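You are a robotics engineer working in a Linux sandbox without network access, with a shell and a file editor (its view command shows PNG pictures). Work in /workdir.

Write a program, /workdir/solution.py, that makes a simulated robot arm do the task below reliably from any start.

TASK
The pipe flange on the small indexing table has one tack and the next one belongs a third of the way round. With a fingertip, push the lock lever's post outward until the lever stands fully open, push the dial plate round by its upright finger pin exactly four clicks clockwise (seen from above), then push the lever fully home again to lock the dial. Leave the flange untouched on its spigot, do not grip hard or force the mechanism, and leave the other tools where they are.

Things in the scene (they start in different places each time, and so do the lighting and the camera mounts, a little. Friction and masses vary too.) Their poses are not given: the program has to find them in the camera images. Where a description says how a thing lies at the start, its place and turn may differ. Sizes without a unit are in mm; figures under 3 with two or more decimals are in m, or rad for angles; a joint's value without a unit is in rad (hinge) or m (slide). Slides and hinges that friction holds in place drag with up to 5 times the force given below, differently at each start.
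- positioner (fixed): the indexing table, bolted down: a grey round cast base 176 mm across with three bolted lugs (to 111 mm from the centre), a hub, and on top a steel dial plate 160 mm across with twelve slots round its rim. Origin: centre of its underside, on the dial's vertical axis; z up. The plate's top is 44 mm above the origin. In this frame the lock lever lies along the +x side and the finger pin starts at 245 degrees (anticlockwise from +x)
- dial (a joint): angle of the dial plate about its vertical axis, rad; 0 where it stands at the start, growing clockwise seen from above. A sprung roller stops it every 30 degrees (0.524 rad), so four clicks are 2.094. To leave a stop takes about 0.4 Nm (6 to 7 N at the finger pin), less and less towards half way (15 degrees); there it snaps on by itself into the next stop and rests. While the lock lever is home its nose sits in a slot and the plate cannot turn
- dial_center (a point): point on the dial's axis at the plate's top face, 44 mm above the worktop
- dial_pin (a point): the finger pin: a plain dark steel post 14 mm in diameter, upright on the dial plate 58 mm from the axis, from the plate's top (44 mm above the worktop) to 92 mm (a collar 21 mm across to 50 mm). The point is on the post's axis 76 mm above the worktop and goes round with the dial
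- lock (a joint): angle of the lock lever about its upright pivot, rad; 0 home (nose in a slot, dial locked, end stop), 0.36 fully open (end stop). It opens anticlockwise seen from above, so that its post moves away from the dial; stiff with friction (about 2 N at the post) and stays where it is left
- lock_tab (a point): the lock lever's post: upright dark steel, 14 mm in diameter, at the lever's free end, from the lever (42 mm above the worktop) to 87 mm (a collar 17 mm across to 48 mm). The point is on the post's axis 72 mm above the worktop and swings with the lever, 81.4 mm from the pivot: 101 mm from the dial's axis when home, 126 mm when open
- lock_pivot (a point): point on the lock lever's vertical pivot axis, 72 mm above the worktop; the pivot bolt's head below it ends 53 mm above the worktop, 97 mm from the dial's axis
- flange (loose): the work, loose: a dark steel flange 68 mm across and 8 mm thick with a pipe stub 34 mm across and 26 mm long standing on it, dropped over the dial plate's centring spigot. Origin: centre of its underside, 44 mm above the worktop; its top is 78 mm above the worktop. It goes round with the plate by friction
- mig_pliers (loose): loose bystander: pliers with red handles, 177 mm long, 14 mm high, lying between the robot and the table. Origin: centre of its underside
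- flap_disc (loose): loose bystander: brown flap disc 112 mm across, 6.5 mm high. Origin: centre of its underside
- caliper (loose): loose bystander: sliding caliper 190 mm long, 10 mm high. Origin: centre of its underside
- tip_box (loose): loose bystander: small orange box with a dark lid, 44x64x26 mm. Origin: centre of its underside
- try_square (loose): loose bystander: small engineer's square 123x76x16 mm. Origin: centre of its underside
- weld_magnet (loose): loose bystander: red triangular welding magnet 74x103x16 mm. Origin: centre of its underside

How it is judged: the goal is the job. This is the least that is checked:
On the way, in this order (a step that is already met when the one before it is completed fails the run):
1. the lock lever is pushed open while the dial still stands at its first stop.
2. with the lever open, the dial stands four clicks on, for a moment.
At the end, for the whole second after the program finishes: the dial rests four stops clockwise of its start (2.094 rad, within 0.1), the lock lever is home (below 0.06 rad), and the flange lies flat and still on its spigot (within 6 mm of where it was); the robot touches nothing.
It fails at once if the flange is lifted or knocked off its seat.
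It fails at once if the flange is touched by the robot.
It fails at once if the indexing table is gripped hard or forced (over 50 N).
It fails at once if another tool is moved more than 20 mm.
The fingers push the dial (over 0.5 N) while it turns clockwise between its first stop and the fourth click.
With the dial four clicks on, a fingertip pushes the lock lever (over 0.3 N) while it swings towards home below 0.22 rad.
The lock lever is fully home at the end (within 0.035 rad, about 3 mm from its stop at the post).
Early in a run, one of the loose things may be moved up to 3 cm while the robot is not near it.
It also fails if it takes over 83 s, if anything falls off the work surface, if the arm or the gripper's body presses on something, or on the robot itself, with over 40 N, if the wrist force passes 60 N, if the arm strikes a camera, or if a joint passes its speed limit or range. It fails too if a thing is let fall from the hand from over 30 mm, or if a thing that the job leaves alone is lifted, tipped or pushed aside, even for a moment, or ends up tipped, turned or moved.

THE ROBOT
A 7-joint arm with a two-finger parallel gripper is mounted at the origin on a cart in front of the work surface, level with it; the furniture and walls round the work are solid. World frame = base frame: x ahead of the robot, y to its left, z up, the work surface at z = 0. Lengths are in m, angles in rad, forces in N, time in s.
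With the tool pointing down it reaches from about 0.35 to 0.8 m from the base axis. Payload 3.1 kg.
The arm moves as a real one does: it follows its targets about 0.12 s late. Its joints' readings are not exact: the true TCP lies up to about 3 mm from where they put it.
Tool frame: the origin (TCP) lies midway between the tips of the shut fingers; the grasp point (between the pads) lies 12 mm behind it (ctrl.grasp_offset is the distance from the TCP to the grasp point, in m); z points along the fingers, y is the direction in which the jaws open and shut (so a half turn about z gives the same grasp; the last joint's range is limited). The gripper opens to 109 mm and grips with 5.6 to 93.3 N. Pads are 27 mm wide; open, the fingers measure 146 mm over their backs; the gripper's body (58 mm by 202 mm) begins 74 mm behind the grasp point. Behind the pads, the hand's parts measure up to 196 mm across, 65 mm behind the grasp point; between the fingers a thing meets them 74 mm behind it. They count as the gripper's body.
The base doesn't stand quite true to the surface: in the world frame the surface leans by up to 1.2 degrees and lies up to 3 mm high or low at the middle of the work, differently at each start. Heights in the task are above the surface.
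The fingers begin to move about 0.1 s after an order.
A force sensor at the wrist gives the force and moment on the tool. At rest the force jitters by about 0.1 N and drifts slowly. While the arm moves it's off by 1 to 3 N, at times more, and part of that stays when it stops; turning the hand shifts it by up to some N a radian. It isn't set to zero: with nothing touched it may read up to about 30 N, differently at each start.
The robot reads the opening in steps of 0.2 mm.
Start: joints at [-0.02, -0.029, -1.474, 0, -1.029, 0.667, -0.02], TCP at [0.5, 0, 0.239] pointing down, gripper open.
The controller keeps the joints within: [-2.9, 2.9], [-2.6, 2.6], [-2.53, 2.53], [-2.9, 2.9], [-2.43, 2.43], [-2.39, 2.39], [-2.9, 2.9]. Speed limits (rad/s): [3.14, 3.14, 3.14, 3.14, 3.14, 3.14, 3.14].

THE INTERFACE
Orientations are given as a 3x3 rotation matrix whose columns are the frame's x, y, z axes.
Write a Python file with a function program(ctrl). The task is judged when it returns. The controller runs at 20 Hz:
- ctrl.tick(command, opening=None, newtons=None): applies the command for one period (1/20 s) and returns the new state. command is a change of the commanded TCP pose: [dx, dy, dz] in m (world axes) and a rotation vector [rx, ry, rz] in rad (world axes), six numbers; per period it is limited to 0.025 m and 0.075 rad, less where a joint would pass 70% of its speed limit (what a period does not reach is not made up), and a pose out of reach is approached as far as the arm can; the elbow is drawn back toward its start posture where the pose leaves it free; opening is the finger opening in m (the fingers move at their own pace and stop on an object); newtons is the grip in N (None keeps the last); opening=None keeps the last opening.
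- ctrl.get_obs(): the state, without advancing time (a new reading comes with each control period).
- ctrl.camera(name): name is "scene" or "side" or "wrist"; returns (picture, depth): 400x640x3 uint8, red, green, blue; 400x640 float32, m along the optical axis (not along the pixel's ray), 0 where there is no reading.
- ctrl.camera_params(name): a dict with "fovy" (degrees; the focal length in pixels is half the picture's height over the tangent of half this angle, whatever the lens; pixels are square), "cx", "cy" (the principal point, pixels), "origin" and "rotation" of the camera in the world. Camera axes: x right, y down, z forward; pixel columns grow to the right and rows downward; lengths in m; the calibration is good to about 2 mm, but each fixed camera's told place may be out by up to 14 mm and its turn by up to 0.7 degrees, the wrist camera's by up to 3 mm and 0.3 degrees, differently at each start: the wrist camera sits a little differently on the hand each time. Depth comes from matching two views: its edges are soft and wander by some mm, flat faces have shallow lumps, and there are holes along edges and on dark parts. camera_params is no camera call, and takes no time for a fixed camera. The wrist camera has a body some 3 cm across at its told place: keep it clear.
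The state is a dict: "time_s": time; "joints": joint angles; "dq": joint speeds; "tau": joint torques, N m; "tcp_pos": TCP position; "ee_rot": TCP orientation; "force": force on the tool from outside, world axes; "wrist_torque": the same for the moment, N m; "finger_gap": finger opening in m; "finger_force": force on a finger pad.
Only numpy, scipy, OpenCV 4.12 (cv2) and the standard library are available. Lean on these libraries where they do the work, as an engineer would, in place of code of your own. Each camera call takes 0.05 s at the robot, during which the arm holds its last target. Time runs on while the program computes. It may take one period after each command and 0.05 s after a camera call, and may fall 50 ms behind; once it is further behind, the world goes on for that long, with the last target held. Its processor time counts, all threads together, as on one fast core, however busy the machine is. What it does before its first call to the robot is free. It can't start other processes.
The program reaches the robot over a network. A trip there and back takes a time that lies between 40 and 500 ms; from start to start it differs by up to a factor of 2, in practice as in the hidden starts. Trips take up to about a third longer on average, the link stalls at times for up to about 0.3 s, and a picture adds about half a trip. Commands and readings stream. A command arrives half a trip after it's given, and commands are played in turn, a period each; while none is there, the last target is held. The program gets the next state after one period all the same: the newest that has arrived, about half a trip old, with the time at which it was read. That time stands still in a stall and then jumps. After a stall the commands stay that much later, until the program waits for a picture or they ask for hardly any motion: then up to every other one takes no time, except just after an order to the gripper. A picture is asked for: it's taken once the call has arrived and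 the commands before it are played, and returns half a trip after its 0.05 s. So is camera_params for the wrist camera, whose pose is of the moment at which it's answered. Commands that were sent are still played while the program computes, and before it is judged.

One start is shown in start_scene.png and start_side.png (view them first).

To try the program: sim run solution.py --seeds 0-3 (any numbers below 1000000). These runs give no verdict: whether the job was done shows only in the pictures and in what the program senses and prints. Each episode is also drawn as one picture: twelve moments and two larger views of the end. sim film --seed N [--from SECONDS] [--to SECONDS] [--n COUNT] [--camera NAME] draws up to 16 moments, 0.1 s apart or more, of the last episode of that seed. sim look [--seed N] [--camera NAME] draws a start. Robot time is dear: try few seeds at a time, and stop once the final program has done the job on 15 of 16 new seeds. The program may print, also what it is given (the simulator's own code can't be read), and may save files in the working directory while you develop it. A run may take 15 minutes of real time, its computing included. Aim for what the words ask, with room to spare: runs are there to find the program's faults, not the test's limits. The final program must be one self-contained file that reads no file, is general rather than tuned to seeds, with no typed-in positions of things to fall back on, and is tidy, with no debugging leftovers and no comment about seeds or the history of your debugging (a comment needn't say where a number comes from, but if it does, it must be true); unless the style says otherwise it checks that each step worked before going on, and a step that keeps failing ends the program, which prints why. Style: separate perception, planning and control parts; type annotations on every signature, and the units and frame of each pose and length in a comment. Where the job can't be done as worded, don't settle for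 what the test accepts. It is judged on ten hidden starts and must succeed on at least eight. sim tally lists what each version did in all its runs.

View /workdir/start_scene.png

View /workdir/start_side.png

```bash
cd /workdir; ls -la; sim --help; sim run --help; sim look --help; sim film --help; nproc; python3 -V
```

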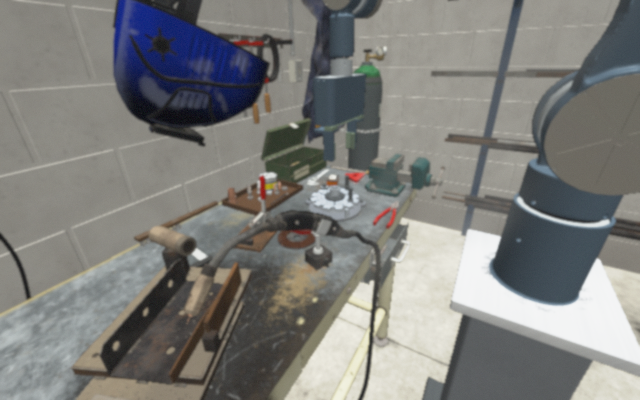

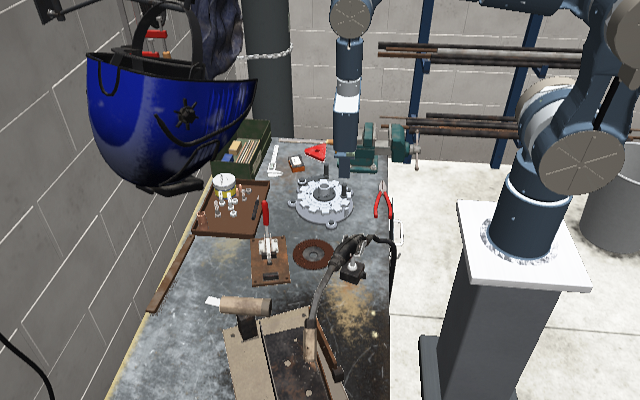

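```text
total 744
drwxr-xr-x  3 agent agent   4096 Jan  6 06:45 .
drwxr-xr-x 23 root  root    4096 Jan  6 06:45 ..
drwxr-xr-x  2 agent agent   4096 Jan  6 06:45 pics
-rw-r--r--  1 agent agent 359860 Jan  1  1970 start_scene.png
-rw-r--r--  1 agent agent 386625 Jan  1  1970 start_side.png
usage: sim [-h] {run,look,film,tally} ...

positional arguments:
  {run,look,film,tally}

options:
  -h, --help            show this help message and exit
usage: sim run [-h] [--seeds SEEDS] [--film] program

positional arguments:
  program

options:
  -h, --help     show this help message and exit
  --seeds SEEDS
  --film
usage: sim look [-h] [--seed SEED] [--camera CAMERA]

options:
  -h, --help       show this help message and exit
  --seed SEED
  --camera CAMERA
usage: sim film [-h] [--seed SEED] [--from START] [--to STOP] [--n N]
                [--camera CAMERA]

options:
  -h, --help       show this help message and exit
  --seed SEED
  --from START
  --to STOP
  --n N
  --camera CAMERA
4
Python 3.13.15
```

```bash
cd /workdir; sim look --seed 0 --camera wrist; sim look --seed 1 --camera wrist; sim look --seed 2 --camera wrist; sim look --seed 1 --camera side; ls pics; python3 -c "import matplotlib, PIL"
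```

```text
picture: /workdir/pics/look_1.png
picture: /workdir/pics/look_2.png
picture: /workdir/pics/look_3.png
picture: /workdir/pics/look_4.png
look_1.png
look_2.png
look_3.png
look_4.png
Traceback (most recent call last):
  File "<string>", line 1, in <module>
    import matplotlib, PIL
ModuleNotFoundError: No module named 'matplotlib'
```

```bash
cd /workdir; python3 -c "
import cv2,numpy as np
a=[cv2.imread(f'pics/look_{i}.png') for i in (1,2,3,4)]
print([x.shape for x in a])
cv2.imwrite('m.png',np.vstack([np.hstack(a[:2]),np.hstack(a[2:])]))"
```

View /workdir/m.png

```text
[(400, 640, 3), (400, 640, 3), (400, 640, 3), (400, 640, 3)]
```

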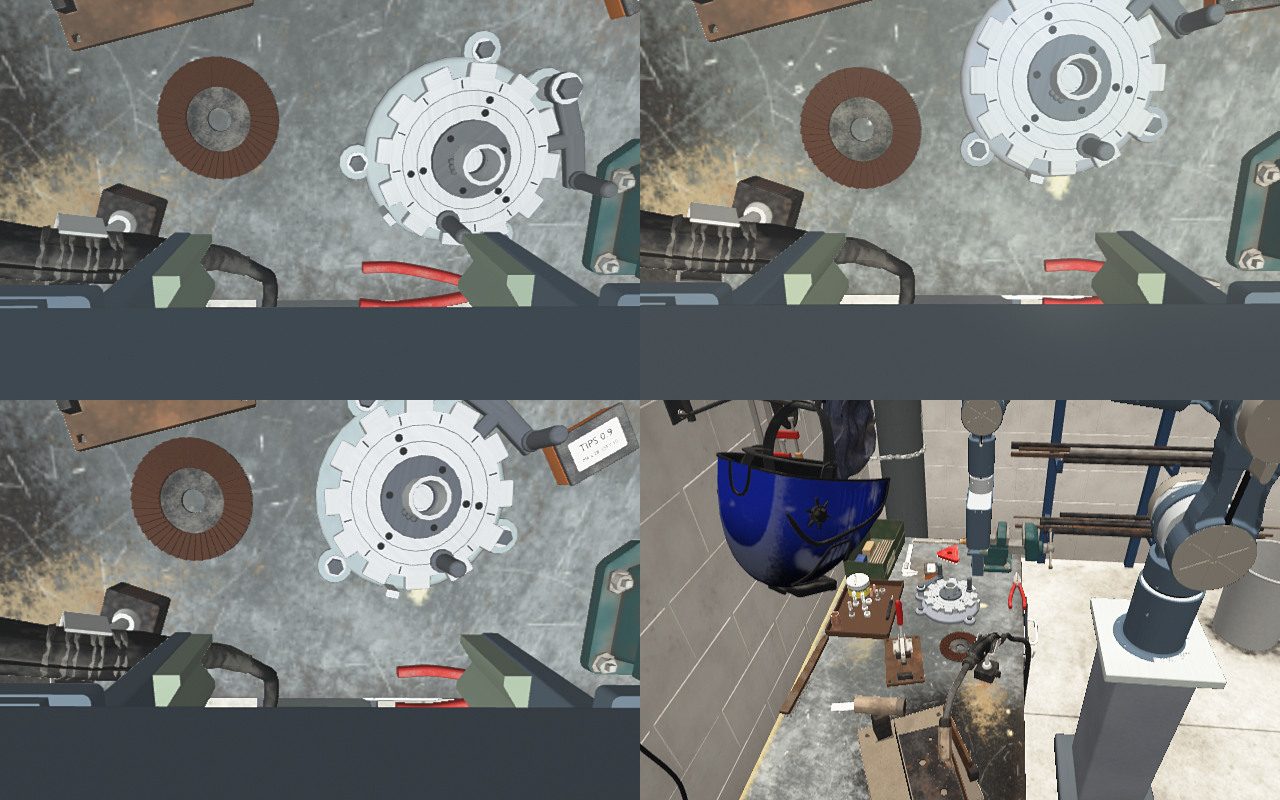

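```bash
cd /workdir; for s in 3 4 5 6 7 8 9 10 11 12 13 14; do sim look --seed $s --camera wrist; done >/dev/null; python3 -c "
import cv2,numpy as np
a=[cv2.resize(cv2.imread(f'pics/look_{i}.png')[:310],None,fx=.75,fy=.75) for i in range(5,17)]
cv2.imwrite('m.png',np.vstack([np.hstack(a[i:i+3]) for i in (0,3,6,9)]))"
mkdir -p data
cat > probe.py <<'E'
import numpy as np, pickle, time
def program(ctrl):
    out=[]
    def snap(n):
        rgb,d=ctrl.camera(n); p=ctrl.camera_params(n); o=ctrl.get_obs()
        out.append((n,rgb,d,p,o)); print(n,p,o['time_s'],o['tcp_pos'])
    o=ctrl.get_obs(); print(o)
    snap('wrist'); snap('side'); snap('scene')
    def mv(d,n,op=None):
        for i in range(n):
            o=ctrl.tick(list(np.array(d)/n)+[0,0,0],opening=op)
        for i in range(12): o=ctrl.tick([0]*6)
        print(o['time_s'],o['tcp_pos'],o['force'],o['joints'],o['finger_gap'])
    mv([0.04,-0.08,0],20); snap('wrist')
    mv([0,0,-0.06],20); snap('wrist')
    mv([0,0,0],20,0.0); snap('wrist'); snap('side')
    pickle.dump(out,open('data/p_%d.pkl'%int(time.time()*1000%1e9),'wb'))
E
sim run probe.py --seeds 0; ls data
```

View /workdir/m.png

```text
seed 0: ran (7.48 s)
  peaks (forces smoothed over 0.04 s; joint_speed as a share of its limit): {'wrist_N': 1.81, 'joint_speed': 0.05}
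  printed:
    {'time_s': 0.0, 'joints': array([-0.01991675, -0.02175514, -1.47456637,  0.0014791 , -1.03190739,
            0.66729327, -0.01999215]), 'dq': array([-0.00053109, -0.00029545, -0.00029617,  0.00028486,  0.00048655,
            0.00073271,  0.00023851]), 'tau': array([-5.80216695e-01, -4.93058628e+01,  5.30890328e+01, -2.78250895e+00,
            3.86342889e+00, -1.21294493e-01,  3.13030775e-02]), 'tcp_pos': array([0.49769529, 0.00080406, 0.23449367]), 'ee_rot': array([[-9.99946014e-01, -2.48449933e-04, -1.03878859e-02],
           [-2.65854607e-04,  9.99998563e-01,  1.67413068e-03],
           [ 1.03874550e-02,  1.67680197e-03, -9.99944643e-01]]), 'force': array([ 2.54944003,  4.7945666 , -8.02417159]), 'wrist_torque': array([ 0.23591643, -0.11173911,  0.00707518]), 'finger_force': 0.0, 'finger_gap': 0.10931199999999999}
    wrist {'fovy': 50.82502564713565, 'cx': 316.57174620348906, 'cy': 199.53688354685897, 'origin': array([0.56828158, 0.0099113 , 0.40984475]), 'rotation': array([[-1.16544304e-03, -9.70329419e-01, -2.41783911e-01],
           [-9.99998447e-01,  8.11199340e-04,  1.56466428e-03],
           [-1.32210484e-03,  2.41785359e-01, -9.70328858e-01]])} 0.1833 [0.49770319 0.00081859 0.23451591]
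    side {'fovy': 45.56454296400844, 'cx': 315.4712673280015, 'cy': 199.89595141175386, 'origin': array([0.43351241, 1.00501667, 0.90277198]), 'rotation': array([[-0.99368858, -0.06589376,  0.09078005],
           [-0.11202728,  0.62433147, -0.7730848 ],
           [-0.00573538, -0.77837538, -0.62777295]])} 0.3667 [0.49771709 0.0008168  0.23452076]
    scene {'fovy': 69.48634881034721, 'cx': 322.1487784558215, 'cy': 196.27424555748271, 'origin': array([0.13568395, 0.67902457, 0.47419636]), 'rotation': array([[-0.87569077, -0.19171517,  0.44318276],
           [-0.48210521,  0.39883715, -0.78006634],
           [-0.0272072 , -0.89675761, -0.4416849 ]])} 0.5 [0.49771021 0.00081222 0.23451843]
    2.1083 [ 0.53969488 -0.08054722  0.2381763 ] [ 2.4796748   4.87350756 -8.15717103] [-1.66044741e-01  1.06233569e-01 -1.34694819e+00 -4.94316402e-04
     -9.67833620e-01  7.21498366e-01 -1.65447769e-01] 0.10931199999999999
    wrist {'fovy': 50.82502564713565, 'cx': 316.57174620348906, 'cy': 199.53688354685897, 'origin': array([ 0.60868549, -0.07079273,  0.41446531]), 'rotation': array([[-1.50400519e-03, -9.72704571e-01, -2.32042142e-01],
           [-9.99998597e-01,  1.63423562e-03, -3.69007866e-04],
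           [ 7.38147171e-04,  2.32041261e-01, -9.72705664e-01]])} 2.3583 [ 0.53987061 -0.08022632  0.2384528 ]
    3.9583 [ 0.54020787 -0.08004627  0.17831685] [ 2.61424098  4.91619726 -7.74060661] [-1.65372491e-01  1.27862934e-01 -1.44596425e+00 -5.27706164e-05
     -9.36336248e-01  6.31106000e-01 -1.65461388e-01] 0.10931199999999999
    wrist {'fovy': 50.82502564713565, 'cx': 316.57174620348906, 'cy': 199.53688354685897, 'origin': array([ 0.60887292, -0.07064038,  0.35427056]), 'rotation': array([[-1.36804354e-03, -9.72792677e-01, -2.31673339e-01],
           [-9.99998991e-01,  1.41964217e-03, -5.60070714e-05],
           [ 3.83376511e-04,  2.31673029e-01, -9.72793637e-01]])} 4.1833 [ 0.54012232 -0.08002399  0.17822773]
    5.7917 [ 0.53993869 -0.07998959  0.17853031] [ 2.42618376  4.76222952 -8.06131884] [-1.65379131e-01  1.27655648e-01 -1.44561737e+00 -2.10479693e-05
     -9.37289588e-01  6.31168000e-01 -1.65458431e-01] 0.000488
    wrist {'fovy': 50.82502564713565, 'cx': 316.57174620348906, 'cy': 199.53688354685897, 'origin': array([ 0.60873539, -0.07061788,  0.35456627]), 'rotation': array([[-1.37254404e-03, -9.72776537e-01, -2.31741072e-01],
           [-9.99998992e-01,  1.41959916e-03, -3.62909384e-05],
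           [ 3.64282405e-04,  2.31740789e-01, -9.72777505e-01]])} 6.0 [ 0.5399754  -0.08000112  0.1785306 ]
    side {'fovy': 45.56454296400844, 'cx': 315.4712673280015, 'cy': 199.89595141175386, 'origin': array([0.43351241, 1.00501667, 0.90277198]), 'rotation': array([[-0.99368858, -0.06589376,  0.09078005],
           [-0.11202728,  0.62433147, -0.7730848 ],
           [-0.00573538, -0.77837538, -0.62777295]])} 6.1417 [ 0.54003509 -0.08000782  0.17853525]
seed 0 drawn, picture: /workdir/pics/film_1_0.png
1 run
p_218019762.pkl
```

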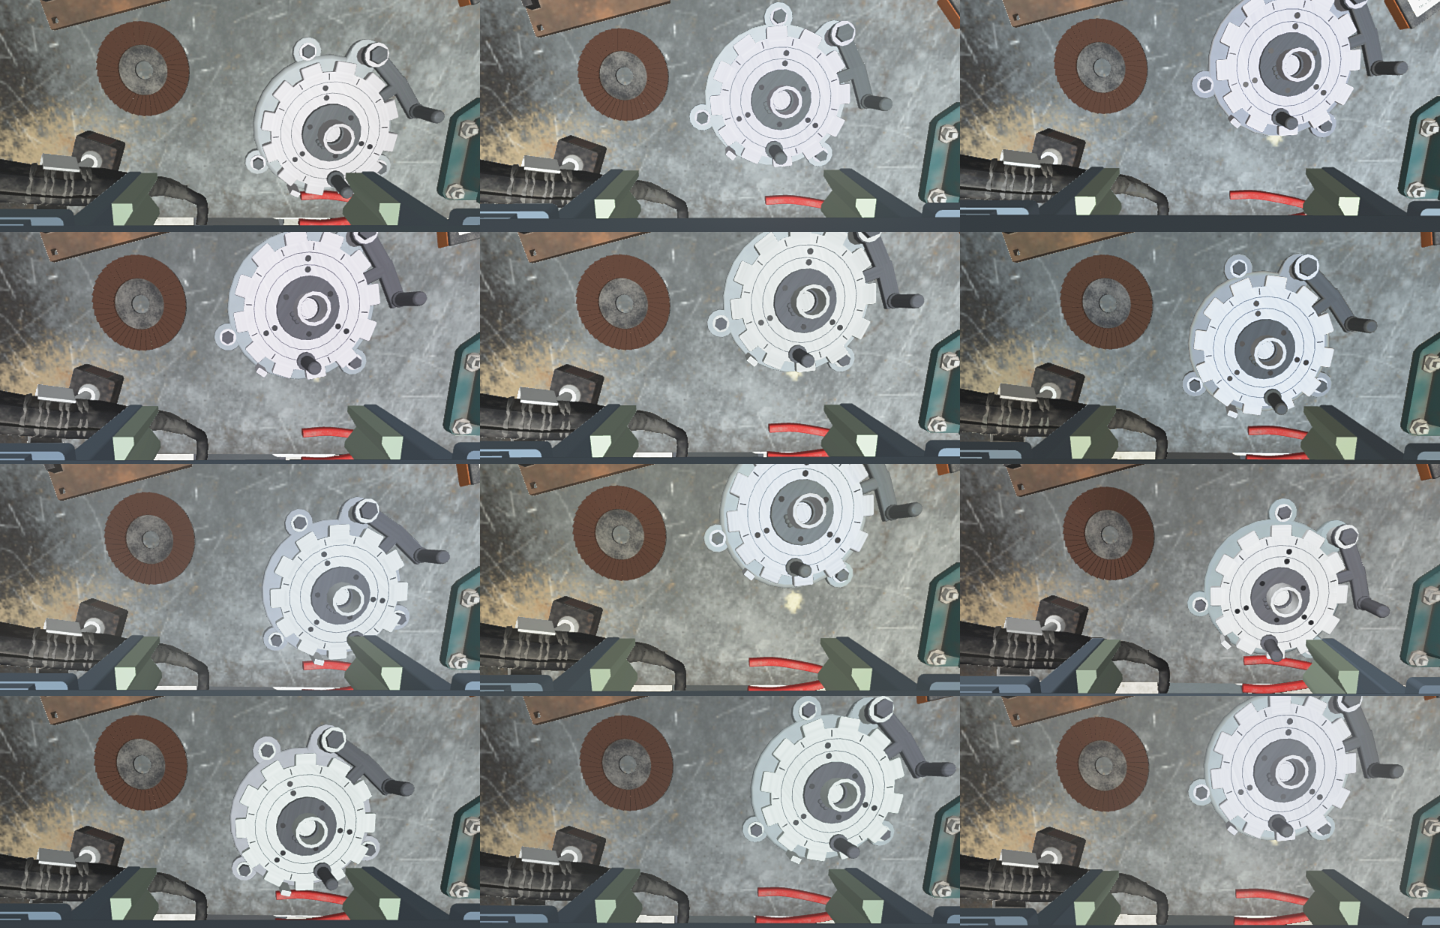

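```bash
cd /workdir; cat > vis.py <<'E'
import numpy as np,cv2,pickle,glob,sys
def cloud(d,p):
    f=200/np.tan(np.radians(p['fovy'])/2)
    v,u=np.mgrid[:400,:640]
    return np.stack([(u-p['cx'])/f*d,(v-p['cy'])/f*d,d],-1)@p['rotation'].T+p['origin']
def hm(d,p,lo=-.01,hi=.11):
    P=cloud(d,p); c=cv2.applyColorMap(np.clip((P[...,2]-lo)/(hi-lo)*255,0,255).astype('u1'),cv2.COLORMAP_TURBO); c[d==0]=0; return c
if __name__=='__main__':
    D=pickle.load(open(sys.argv[1],'rb'))
    cv2.imwrite('m.png',np.vstack([np.hstack([r[...,::-1],hm(d,p)]) for n,r,d,p,o in D if n=='wrist']))
E
python3 vis.py data/p_*.pkl
```

View /workdir/m.png

View /workdir/pics/film_1_0.png

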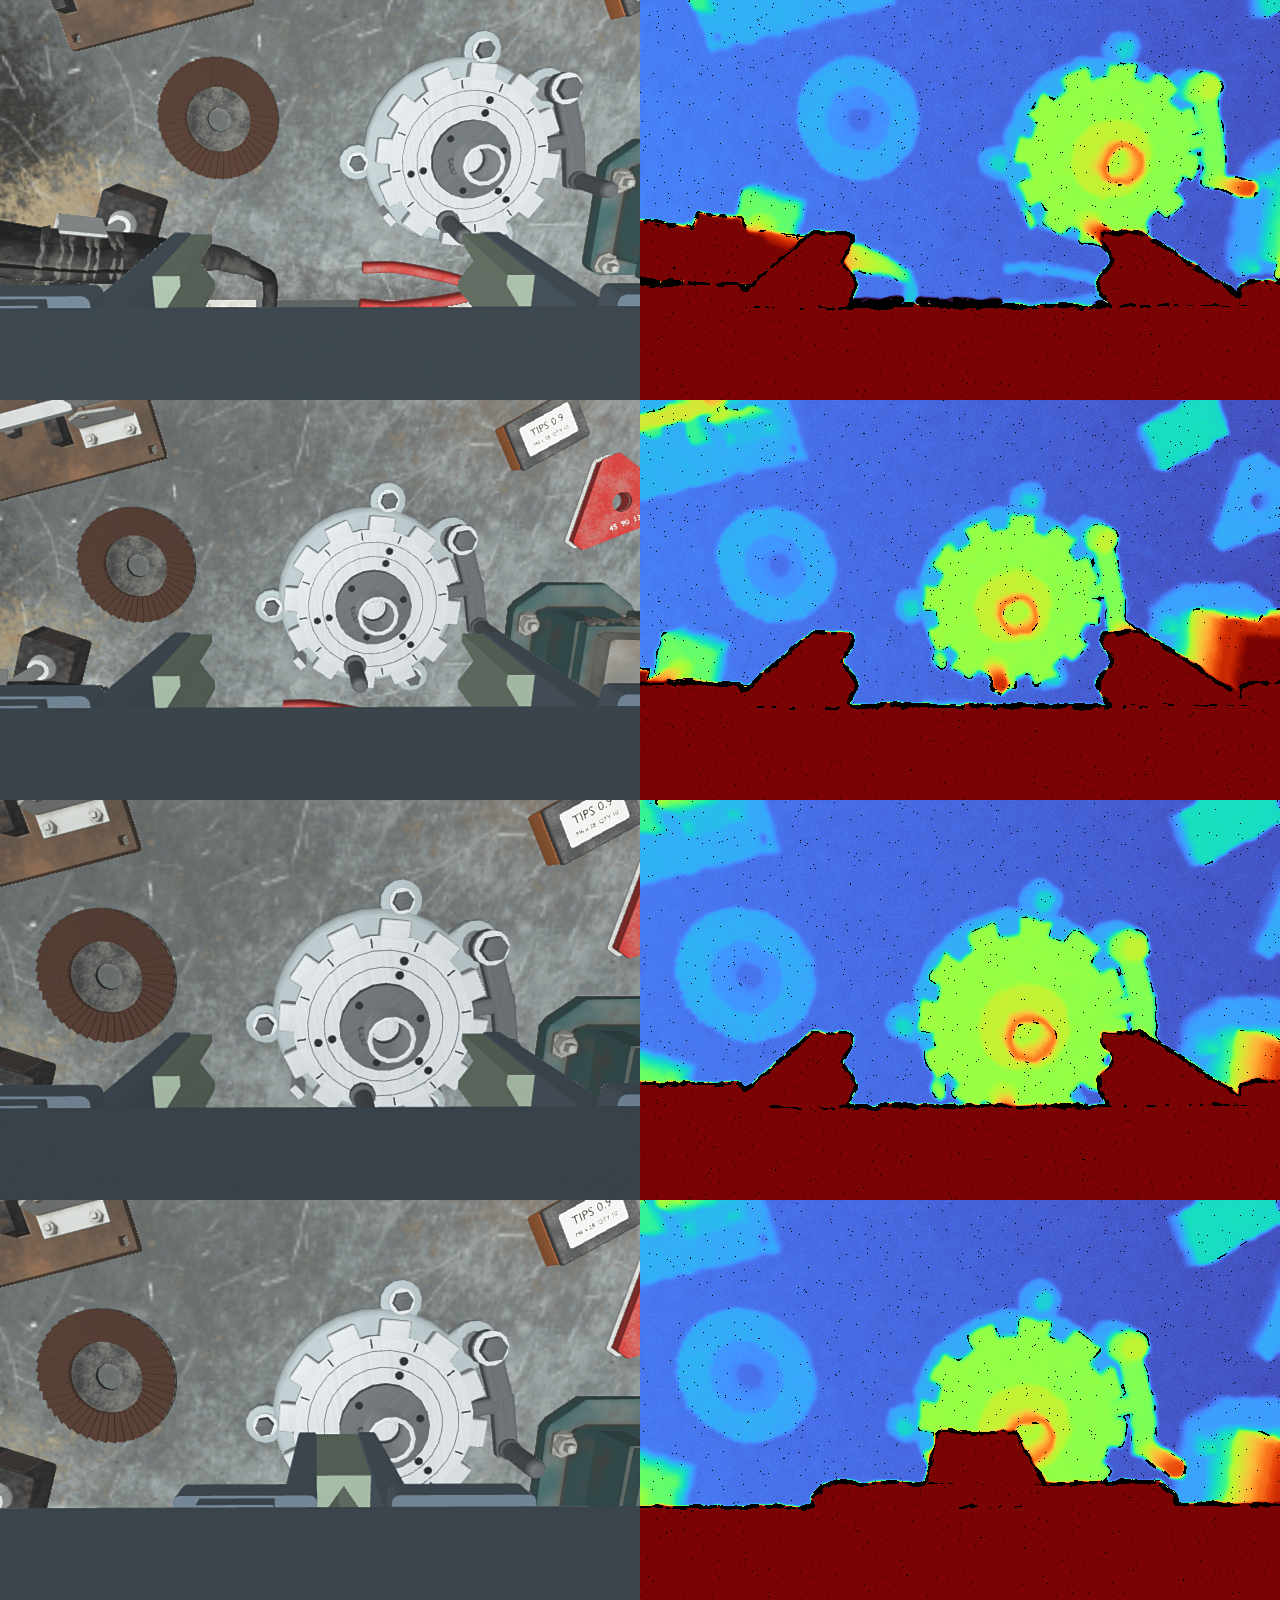

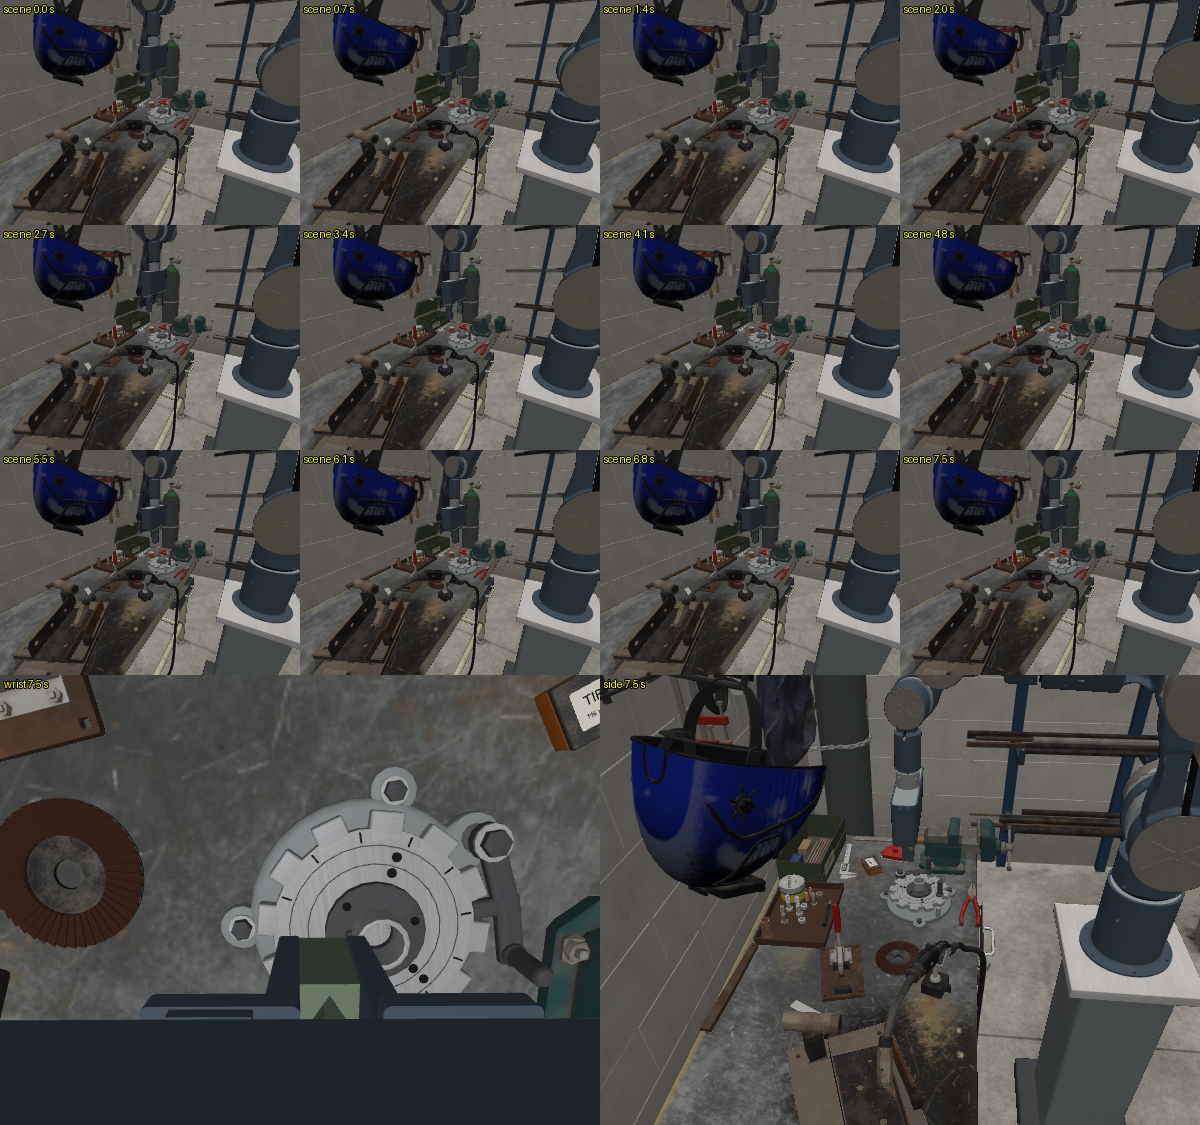

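```bash
cd /workdir; cat > a.py <<'E'
from vis import *
D=pickle.load(open(glob.glob('data/p_*.pkl')[0],'rb'))
for k in (4,5):
    n,r,d,p,o=D[k]
    P=cloud(d,p)[d>0]; T=(P-o['tcp_pos'])@o['ee_rot']*1000
    print('cam in tool',(p['origin']-o['tcp_pos'])@o['ee_rot'], o['finger_gap'])
    for z in range(-100,10,4):
        m=(T[:,2]>=z)&(T[:,2]<z+4)&(abs(T[:,0])<40)
        if m.sum()>5:
            t=T[m]; print(z,m.sum(),'x',np.percentile(t[:,0],[2,50,98]).round(1),'y',np.percentile(t[:,1],[1,99]).round(1))
n,r,d,p,o=D[5]
cv2.imwrite('m2.png',cv2.resize(np.vstack([D[5][1][200:320,160:480,::-1],D[4][1][200:320,0:320,::-1]]),None,fx=4,fy=4,interpolation=cv2.INTER_CUBIC))
ims=[]
for ks in ([0,3,4],[1,6]):
    H=np.full((900,700),-1.0)
    for k in ks:
        n,r,d,p,o=D[k]; P=cloud(d,p)[d>0]
        T=(P-o['tcp_pos'])@o['ee_rot']; P=P[~((T[:,2]<0.01)&(abs(T[:,0])<.06)&(abs(T[:,1])<.12))]
        P=P[P[:,2]<.33]
        i=((0.45-P[:,1])*1000).astype(int); j=((P[:,0]-.25)*1000).astype(int); m=(i>=0)&(i<900)&(j>=0)&(j<700)
        np.maximum.at(H,(i[m],j[m]),P[m,2])
    H=cv2.dilate(H,np.ones((3,3)))
    c=cv2.applyColorMap(np.clip(H/.25*255,0,255).astype('u1'),cv2.COLORMAP_TURBO); c[H<-.5]=0
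    for x in range(3,10): cv2.putText(c,'%.1f'%(x/10),(x*100-250,12),0,.4,(255,255,255)); c[:,x*100-250]=128
    for y in range(-4,5): cv2.putText(c,'%.1f'%(y/10),(0,450-y*100),0,.4,(255,255,255)); c[450-y*100]=128
    ims.append(c)
    print((H[600:800:10,150:330:10]*1000).clip(-1).astype(int))
cv2.imwrite('m.png',np.hstack(ims))
E
python3 a.py
```

View /workdir/m.png

View /workdir/m2.png

```text
cam in tool [-0.06875798  0.00937302 -0.17604051] 0.10931199999999999
-100 4833 x [-27.1 -26.4 -25.8] y [-55.3  72.8]
-96 982 x [-26.4 -25.5 -24.3] y [-57.8  76. ]
-92 488 x [-24.6 -23.5 -22.2] y [-61.2  80.2]
-88 966 x [-23.6 -22.2 -20.4] y [-66.3  83.7]
-84 1647 x [-23.9 -22.9 -18.9] y [-68.4  85.8]
-80 515 x [-23.5 -22.3 -16.4] y [-71.   88.2]
-76 239 x [-22.1 -16.9 -14.1] y [-72.5  90.4]
-72 226 x [-20.3 -14.5 -12.2] y [-77.   93.6]
-68 384 x [-18.3 -13.3 -10.4] y [-79.6  93.6]
-64 543 x [-16.2 -12.8  -8.6] y [-74.8  90.7]
-60 528 x [-13.7 -12.6  -6.8] y [-76.   89.6]
-56 577 x [-13.4 -11.7  -5.1] y [-80.5  87.6]
-52 742 x [-13.3 -10.5  -2.8] y [-81.5  81.7]
-48 1958 x [-13.3  -9.2  -2. ] y [-70.5  72.6]
-44 715 x [-13.7 -11.9   1.1] y [-77.   85.2]
-40 703 x [-13.6 -11.7   3.2] y [-79.8  80. ]
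-36 775 x [-13.3 -11.6   5. ] y [-77.   72.4]
-32 747 x [-13.5 -11.3   6.8] y [-76.5  75.3]
-28 735 x [-13.8 -10.8   8.2] y [-75.9  72.5]
-24 707 x [-13.6  -9.7   9.5] y [-74.1  75. ]
-20 662 x [-13.3  -8.3  10.5] y [-82.5  72.7]
-16 623 x [-13.1  -1.8  11.3] y [-77.8  70.6]
-12 535 x [-13.   -5.8  12.1] y [-73.8  76.4]
-8 314 x [-12.7   0.3  15.7] y [-76.   92.7]
-4 130 x [-12.   -5.2  18.2] y [-77.8  75.3]
0 106 x [-10.5  -2.8  20.4] y [-81.8 109.8]
4 66 x [-9.6 -2.4 26.3] y [-70.6 113. ]
8 44 x [-8.3 -1.6 25.8] y [-82.2 129.3]
cam in tool [-0.06875651  0.00937492 -0.17603747] 0.000488
-100 4924 x [-27.1 -26.4 -25.7] y [-55.1  72.3]
-96 1134 x [-26.3 -25.5 -24.2] y [-57.3  75. ]
-92 626 x [-24.6 -23.6 -22.3] y [-58.7  75.2]
-88 1764 x [-23.7 -22.5 -20.7] y [-51.  76.]
-84 3159 x [-24.1 -23.1 -19.8] y [-41.7  46.9]
-80 709 x [-23.7 -22.9 -16.7] y [-50.6  72. ]
-76 251 x [-22.4 -21.1 -14.3] y [-70.5  86.1]
-72 190 x [-20.5 -18.3 -12. ] y [-68.5  88.2]
-68 159 x [-18.6 -14.9 -10. ] y [-53.9  98.5]
-64 153 x [-17.5 -13.2  -7.9] y [-50.6 101.1]
-60 194 x [-15.8 -13.   -6.3] y [-79.   92.7]
-56 218 x [-14.3 -12.8  -3.9] y [-58.7  95.5]
-52 416 x [-13.6 -12.5  -2.8] y [-32.   60.3]
-48 1662 x [-13.4  -9.7  -2.5] y [-17.1  17.5]
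-44 542 x [-13.6 -12.4   0.5] y [-35.3  31.5]
-40 481 x [-13.7 -12.4   3.1] y [-38.   38.5]
-36 437 x [-13.9 -12.3   4.6] y [-30.2  49.9]
-32 430 x [-14.  -12.2   6.8] y [-17.1  53.5]
-28 394 x [-13.7 -12.2   8.1] y [-16.7  23.1]
-24 374 x [-13.5 -12.3   9.3] y [-18.   23.3]
-20 318 x [-13.6 -12.5  -4.7] y [-19.4  19.4]
-16 276 x [-13.6 -12.5   4.3] y [-29.  24.]
-12 233 x [-13.5 -12.6   1.2] y [-21.7  28.6]
-8 131 x [-13.3 -12.2  18.8] y [-117.4   29.2]
-4 73 x [-12.2 -11.3  21.5] y [-52.3  92.3]
0 51 x [-11.6  -9.7  22.6] y [-81.1  72.7]
4 40 x [-10.2  -8.9  26.4] y [-136.4   88.1]
8 20 x [-8.9 -7.7 27.8] y [-108.9   78.1]
[[ 12   5  16  -1  43  49  49  48  49  51  56  57 144 201 211  49  49  49]
 [  8   4  14  24  36  47  46  49  49  48  48  48 116  49  48  48  48  48]
 [  7   4  14  24 104  48  34  47  48  80  48 144  48  49 216  49  47  48]
 [  6   4  10  16  15  47  41  48  56 128 120  48  77  48  48  48  32  33]
 [  6   4   4   9   6 159  32  43  39  44  47  49  47  47  48  46  42  56]
 [  6   3  47   5  68  10  14  30  66  -1  77  44 235  46  45  47  48  57]
 [ 11   4   3  19 137   4  11  42  22  47  69  46  46 185  47  46  44  46]
 [  9  26   4 112   3   3  16   3   7  84  87  46  45  44  36  32  20  28]
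 [ -1   3   3   4   2   2   2   3  17  76 194  29  24  27  15  16  14  15]
 [  2   2   2   3   2   2   3   3  44  66  22   8   9  14   3   4   3   4]
 [  3   2   2   2   2   3   3   2  48  53 113   6   4   4   4   3   4   3]
 [  3   8  13  10   5   3   3  18 151  38 176   3   3   3   3   3   3   3]
 [ 25  24  15  16  16  15  17  18  27 154 111  15   3   3   3   4   3   3]
 [ 46  55  16  17  17  16  17 126 131 157  96  67  14   3   3   3   3   3]
 [ 42  40  -1  40  36  -1  32 111 127 112 109  97  16   3   2   3   3   3]
 [ 15  -1  -1  -1  -1  -1  -1  -1 130 113 114  97  17   4   3   3   2   3]
 [ -1  -1  -1  -1  -1  -1  -1  -1 113 113 113  96  16  11   3   2   2   3]
 [ -1  -1  -1  -1  -1  -1  -1  -1  -1  -1  -1  97  16   8   2   3   2  18]
 [ -1  -1  -1  -1  -1  -1  -1  -1  -1  -1  -1  16  16   8   3   2  10  18]
 [ -1  -1  -1  -1  -1  -1  -1  -1  -1  -1  -1  66  15   4   2   1   4  17]]
[[ -1  -1  -1   3  21  -1  -1  31  26  30  -1  -1  -1  -1  39 113  34  23]
 [ -1  -1  -1  -1  -1  -1  -1  -1  26  -1  -1  -1  -1 126  37  -1  31  31]
 [ -1  -1  -1  -1  -1  -1  -1  23  -1  -1  32  -1  -1 111  -1  28  -1  31]
 [ -1  -1  -1  -1   5  -1  -1  -1  19  -1  -1  -1  -1  39  36  -1  -1  -1]
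 [ -1  -1  -1  -1  -1  -1  -1  16  -1  -1  25  -1  34  -1  33  33  32  35]
 [ -1  -1  -1  -1   0  -1  -1  -1  -1  -1  -1  -1  -1  -1  -1  29  -1  27]
 [ -1  -1  -1  -1  -1   3  -1  -1  -1  39  -1  26  -1  -1  -1  23  -1  -1]
 [ -1  -1  -1  -1  -1  -1   1   2  -1  -1  -1  -1  -1  -1  -1  -1  -1  -1]
 [ -1  -1  -1  -1  -1  -1  -1  -1  -1  -1  -1  -1  -1  -1  -1  -1  -1  11]
 [ -1  -1  -1  -1  -1  -1  -1  -1  -1  56  -1  -1  -1  -1  -1  -1  -1  -1]
 [ -1  -1  -1  -1  -1  -1  -1  -1  27  -1  -1  -1  -1  12  -1  -1  -1  -1]
 [ 10   1   5  98   0   6   1  -1  -1  -1  -1  -1  -1  -1  -1  -1  -1  -1]
 [  7  14 109 118  96  91  79 101  29  48  -1  -1  -1  -1  -1  -1   0  -1]
 [ -1  76 106 116 111  92  95 102  90  93  -1  11  -1  -1  -1  -1  -1  -1]
 [ -1  89  -1 117 110  94  -1 107 100  98  71  -1   1  -1   0  -1  -1   0]
 [ 65  25  -1 111  -1  98  98  96  -1  -1  -1  -1  -1  -1  -1  -1  -1  -1]
 [ 66  -1  -1 111  -1  -1 103  -1  -1  94  -1  11  -1  -1  -1  -1  -1  -1]
 [ 64  -1  89 113  -1  -1 101  -1 103  -1  -1  47  -1  -1  -1  -1  -1  -1]
 [ -1  -1  -1 107  -1  -1  95  -1  -1  -1  -1  -1  -1  -1  -1  -1  -1   5]
 [ 54  -1  -1  -1  -1  85  -1  -1  -1  90  -1  -1  -1 151  -1  -1  -1  -1]]
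```

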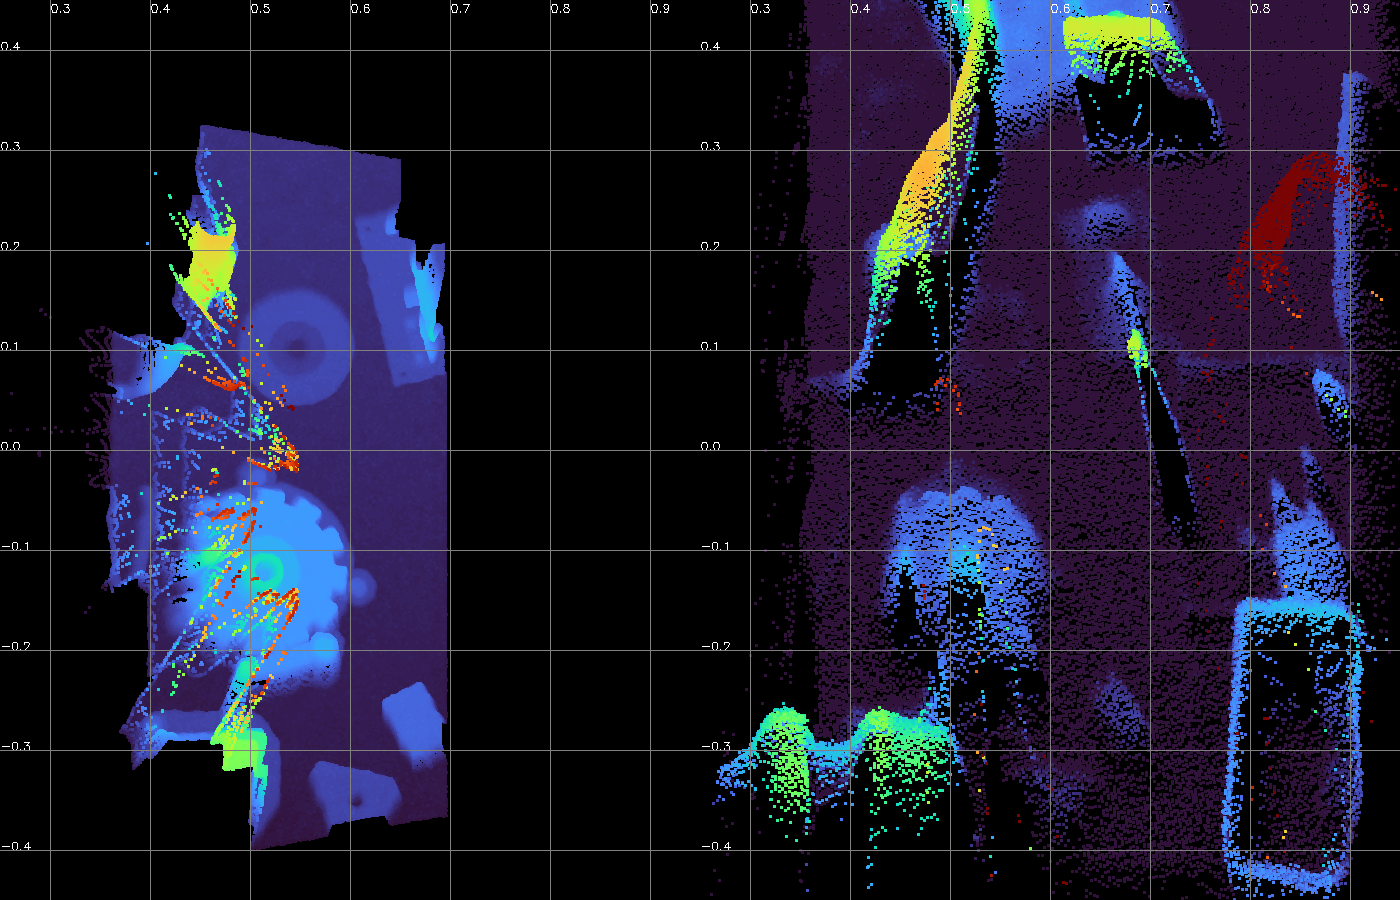

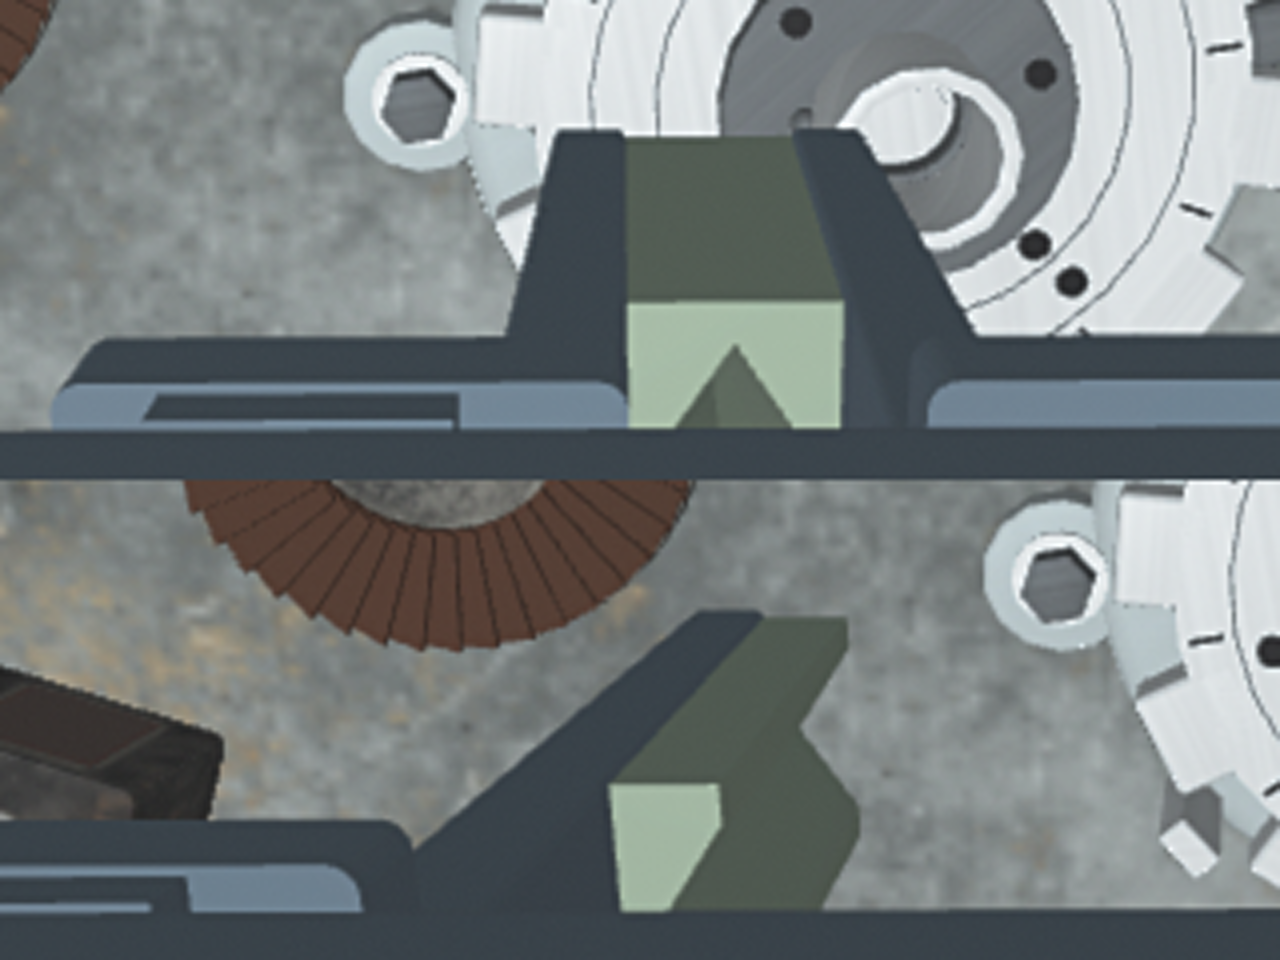

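```bash
cd /workdir; cat > probe.py <<'E'
import numpy as np, pickle, time, cv2
def cloud(d,p):
    f=200/np.tan(np.radians(p['fovy'])/2)
    v,u=np.mgrid[:400,:640]
    return np.stack([(u-p['cx'])/f*d,(v-p['cy'])/f*d,d],-1)@p['rotation'].T+p['origin']
def coarse(d,p):
    P=cloud(d,p)[d>0.2][::3]
    g=.003; lo=P[:,:2].min(0); ij=((P[:,:2]-lo)/g).astype(int); S=np.zeros(ij.max(0)+1,'f4')
    S[ij[:,0],ij[:,1]]=np.where(abs(P[:,2]-.046)<.014,1,np.where(P[:,2]<.03,-1,0))
    r=np.hypot(*np.mgrid[-35:36,-35:36])*g
    K=(r<.072)*1.-((r>.082)&(r<.1))
    C=cv2.filter2D(S,-1,K.astype('f4'),borderType=cv2.BORDER_CONSTANT)
    return lo+(np.array(np.unravel_index(C.argmax(),C.shape))+.5)*g, C.max()/abs(K).sum()
def program(ctrl):
    out=[]
    def snap(n):
        rgb,d=ctrl.camera(n); p=ctrl.camera_params(n); o=ctrl.get_obs()
        out.append((n,rgb,d,p,o)); return d,p
    cur=np.array([.5,0,.239])
    def mv(t,n,op=None):
        d=np.array(t)-cur; cur[:]=t
        for i in range(n): o=ctrl.tick(list(d/n)+[0,0,0],opening=op)
        for i in range(12): o=ctrl.tick([0]*6)
        print(o['time_s'],t,o['tcp_pos'],o['force'])
    mv(cur.copy(),5,0.)
    c,s=coarse(*snap('wrist')); print(c,s)
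    mv([c[0]-.069+.0,c[1]-.05,.2],20); snap('wrist')
    mv([c[0]-.069+.0,c[1]-.05,.165],10); snap('wrist')
    mv([c[0]-.069-.02,c[1]-.13,.2],20); snap('wrist')
    pickle.dump(out,open('data/q_%d.pkl'%int(time.time()*1000%1e9),'wb'))
E
sim run probe.py --seeds 0; sim run probe.py --seeds 3; sim run probe.py --seeds 13;  ls data; python3 vis.py $(ls data/q_*|head -1)
```

View /workdir/m.png

```text
seed 0: ran (7.34 s)
  peaks (forces smoothed over 0.04 s; joint_speed as a share of its limit): {'wrist_N': 3.18, 'joint_speed': 0.12}
  printed:
    0.8167 [0.5   0.    0.239] [0.49771715 0.00081867 0.23452536] [ 2.47968105  4.62407772 -8.08325385]
    [ 0.5140074  -0.12142986] 0.7371292192294578
    2.6667 [np.float64(0.44500739913022574), np.float64(-0.17142985512370856), 0.2] [ 0.44497756 -0.17112597  0.19930599] [ 2.71537265  4.88529526 -8.08129258]
    3.975 [np.float64(0.44500739913022574), np.float64(-0.17142985512370856), 0.165] [ 0.44502413 -0.17132576  0.16406498] [ 2.51046384  4.86439106 -8.13548243]
    5.7917 [np.float64(0.4250073991302257), np.float64(-0.2514298551237086), 0.2] [ 0.42465765 -0.25161652  0.199441  ] [ 2.54821898  4.71712016 -7.97626866]
seed 0 drawn, picture: /workdir/pics/film_2_0.png
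1 run
seed 3: ran (7.23 s)
  peaks (forces smoothed over 0.04 s; joint_speed as a share of its limit): {'wrist_N': 3.05, 'joint_speed': 0.12}
  printed:
    0.825 [0.5   0.    0.239] [0.49278985 0.0008373  0.22851132] [ 2.11750011 -0.12292285 -0.23221914]
    [ 0.49144389 -0.09941503] 0.7258779406750767
    2.6167 [np.float64(0.4224438884178075), np.float64(-0.149415028171417), 0.2] [ 0.42194342 -0.1491921   0.19949446] [ 1.96130889  0.05684442 -0.2135678 ]
    3.9167 [np.float64(0.4224438884178075), np.float64(-0.149415028171417), 0.165] [ 0.42249187 -0.14905112  0.16402052] [ 2.08767638  0.30010293 -0.19367737]
    5.7167 [np.float64(0.4024438884178075), np.float64(-0.229415028171417), 0.2] [ 0.40217794 -0.22958414  0.19946669] [ 2.25850794 -0.01299497 -0.03703728]
seed 3 drawn, picture: /workdir/pics/film_3_3.png
1 run
seed 13: ran (7.49 s)
  peaks (forces smoothed over 0.04 s; joint_speed as a share of its limit): {'wrist_N': 3.12, 'joint_speed': 0.12}
  printed:
    0.8083 [0.5   0.    0.239] [0.49262479 0.00087061 0.228592  ] [-1.21872659 11.19515579  3.11089876]
    [ 0.52955297 -0.11830294] 0.7719058983975452
    2.675 [np.float64(0.46055297355711594), np.float64(-0.16830293528001677), 0.2] [ 0.45981718 -0.16773721  0.19851537] [-1.40997053 11.0106896   2.98361499]
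    4.0333 [np.float64(0.46055297355711594), np.float64(-0.16830293528001677), 0.165] [ 0.46077106 -0.16831042  0.16428124] [-1.38076255 10.94042844  3.18578995]
    5.8833 [np.float64(0.4405529735571159), np.float64(-0.2483029352800168), 0.2] [ 0.44005289 -0.24863662  0.1993687 ] [-1.23855816 11.39747371  2.81182942]
seed 13 drawn, picture: /workdir/pics/film_4_13.png
1 run
p_218019762.pkl
q_218141704.pkl
q_218154254.pkl
q_218168121.pkl
```

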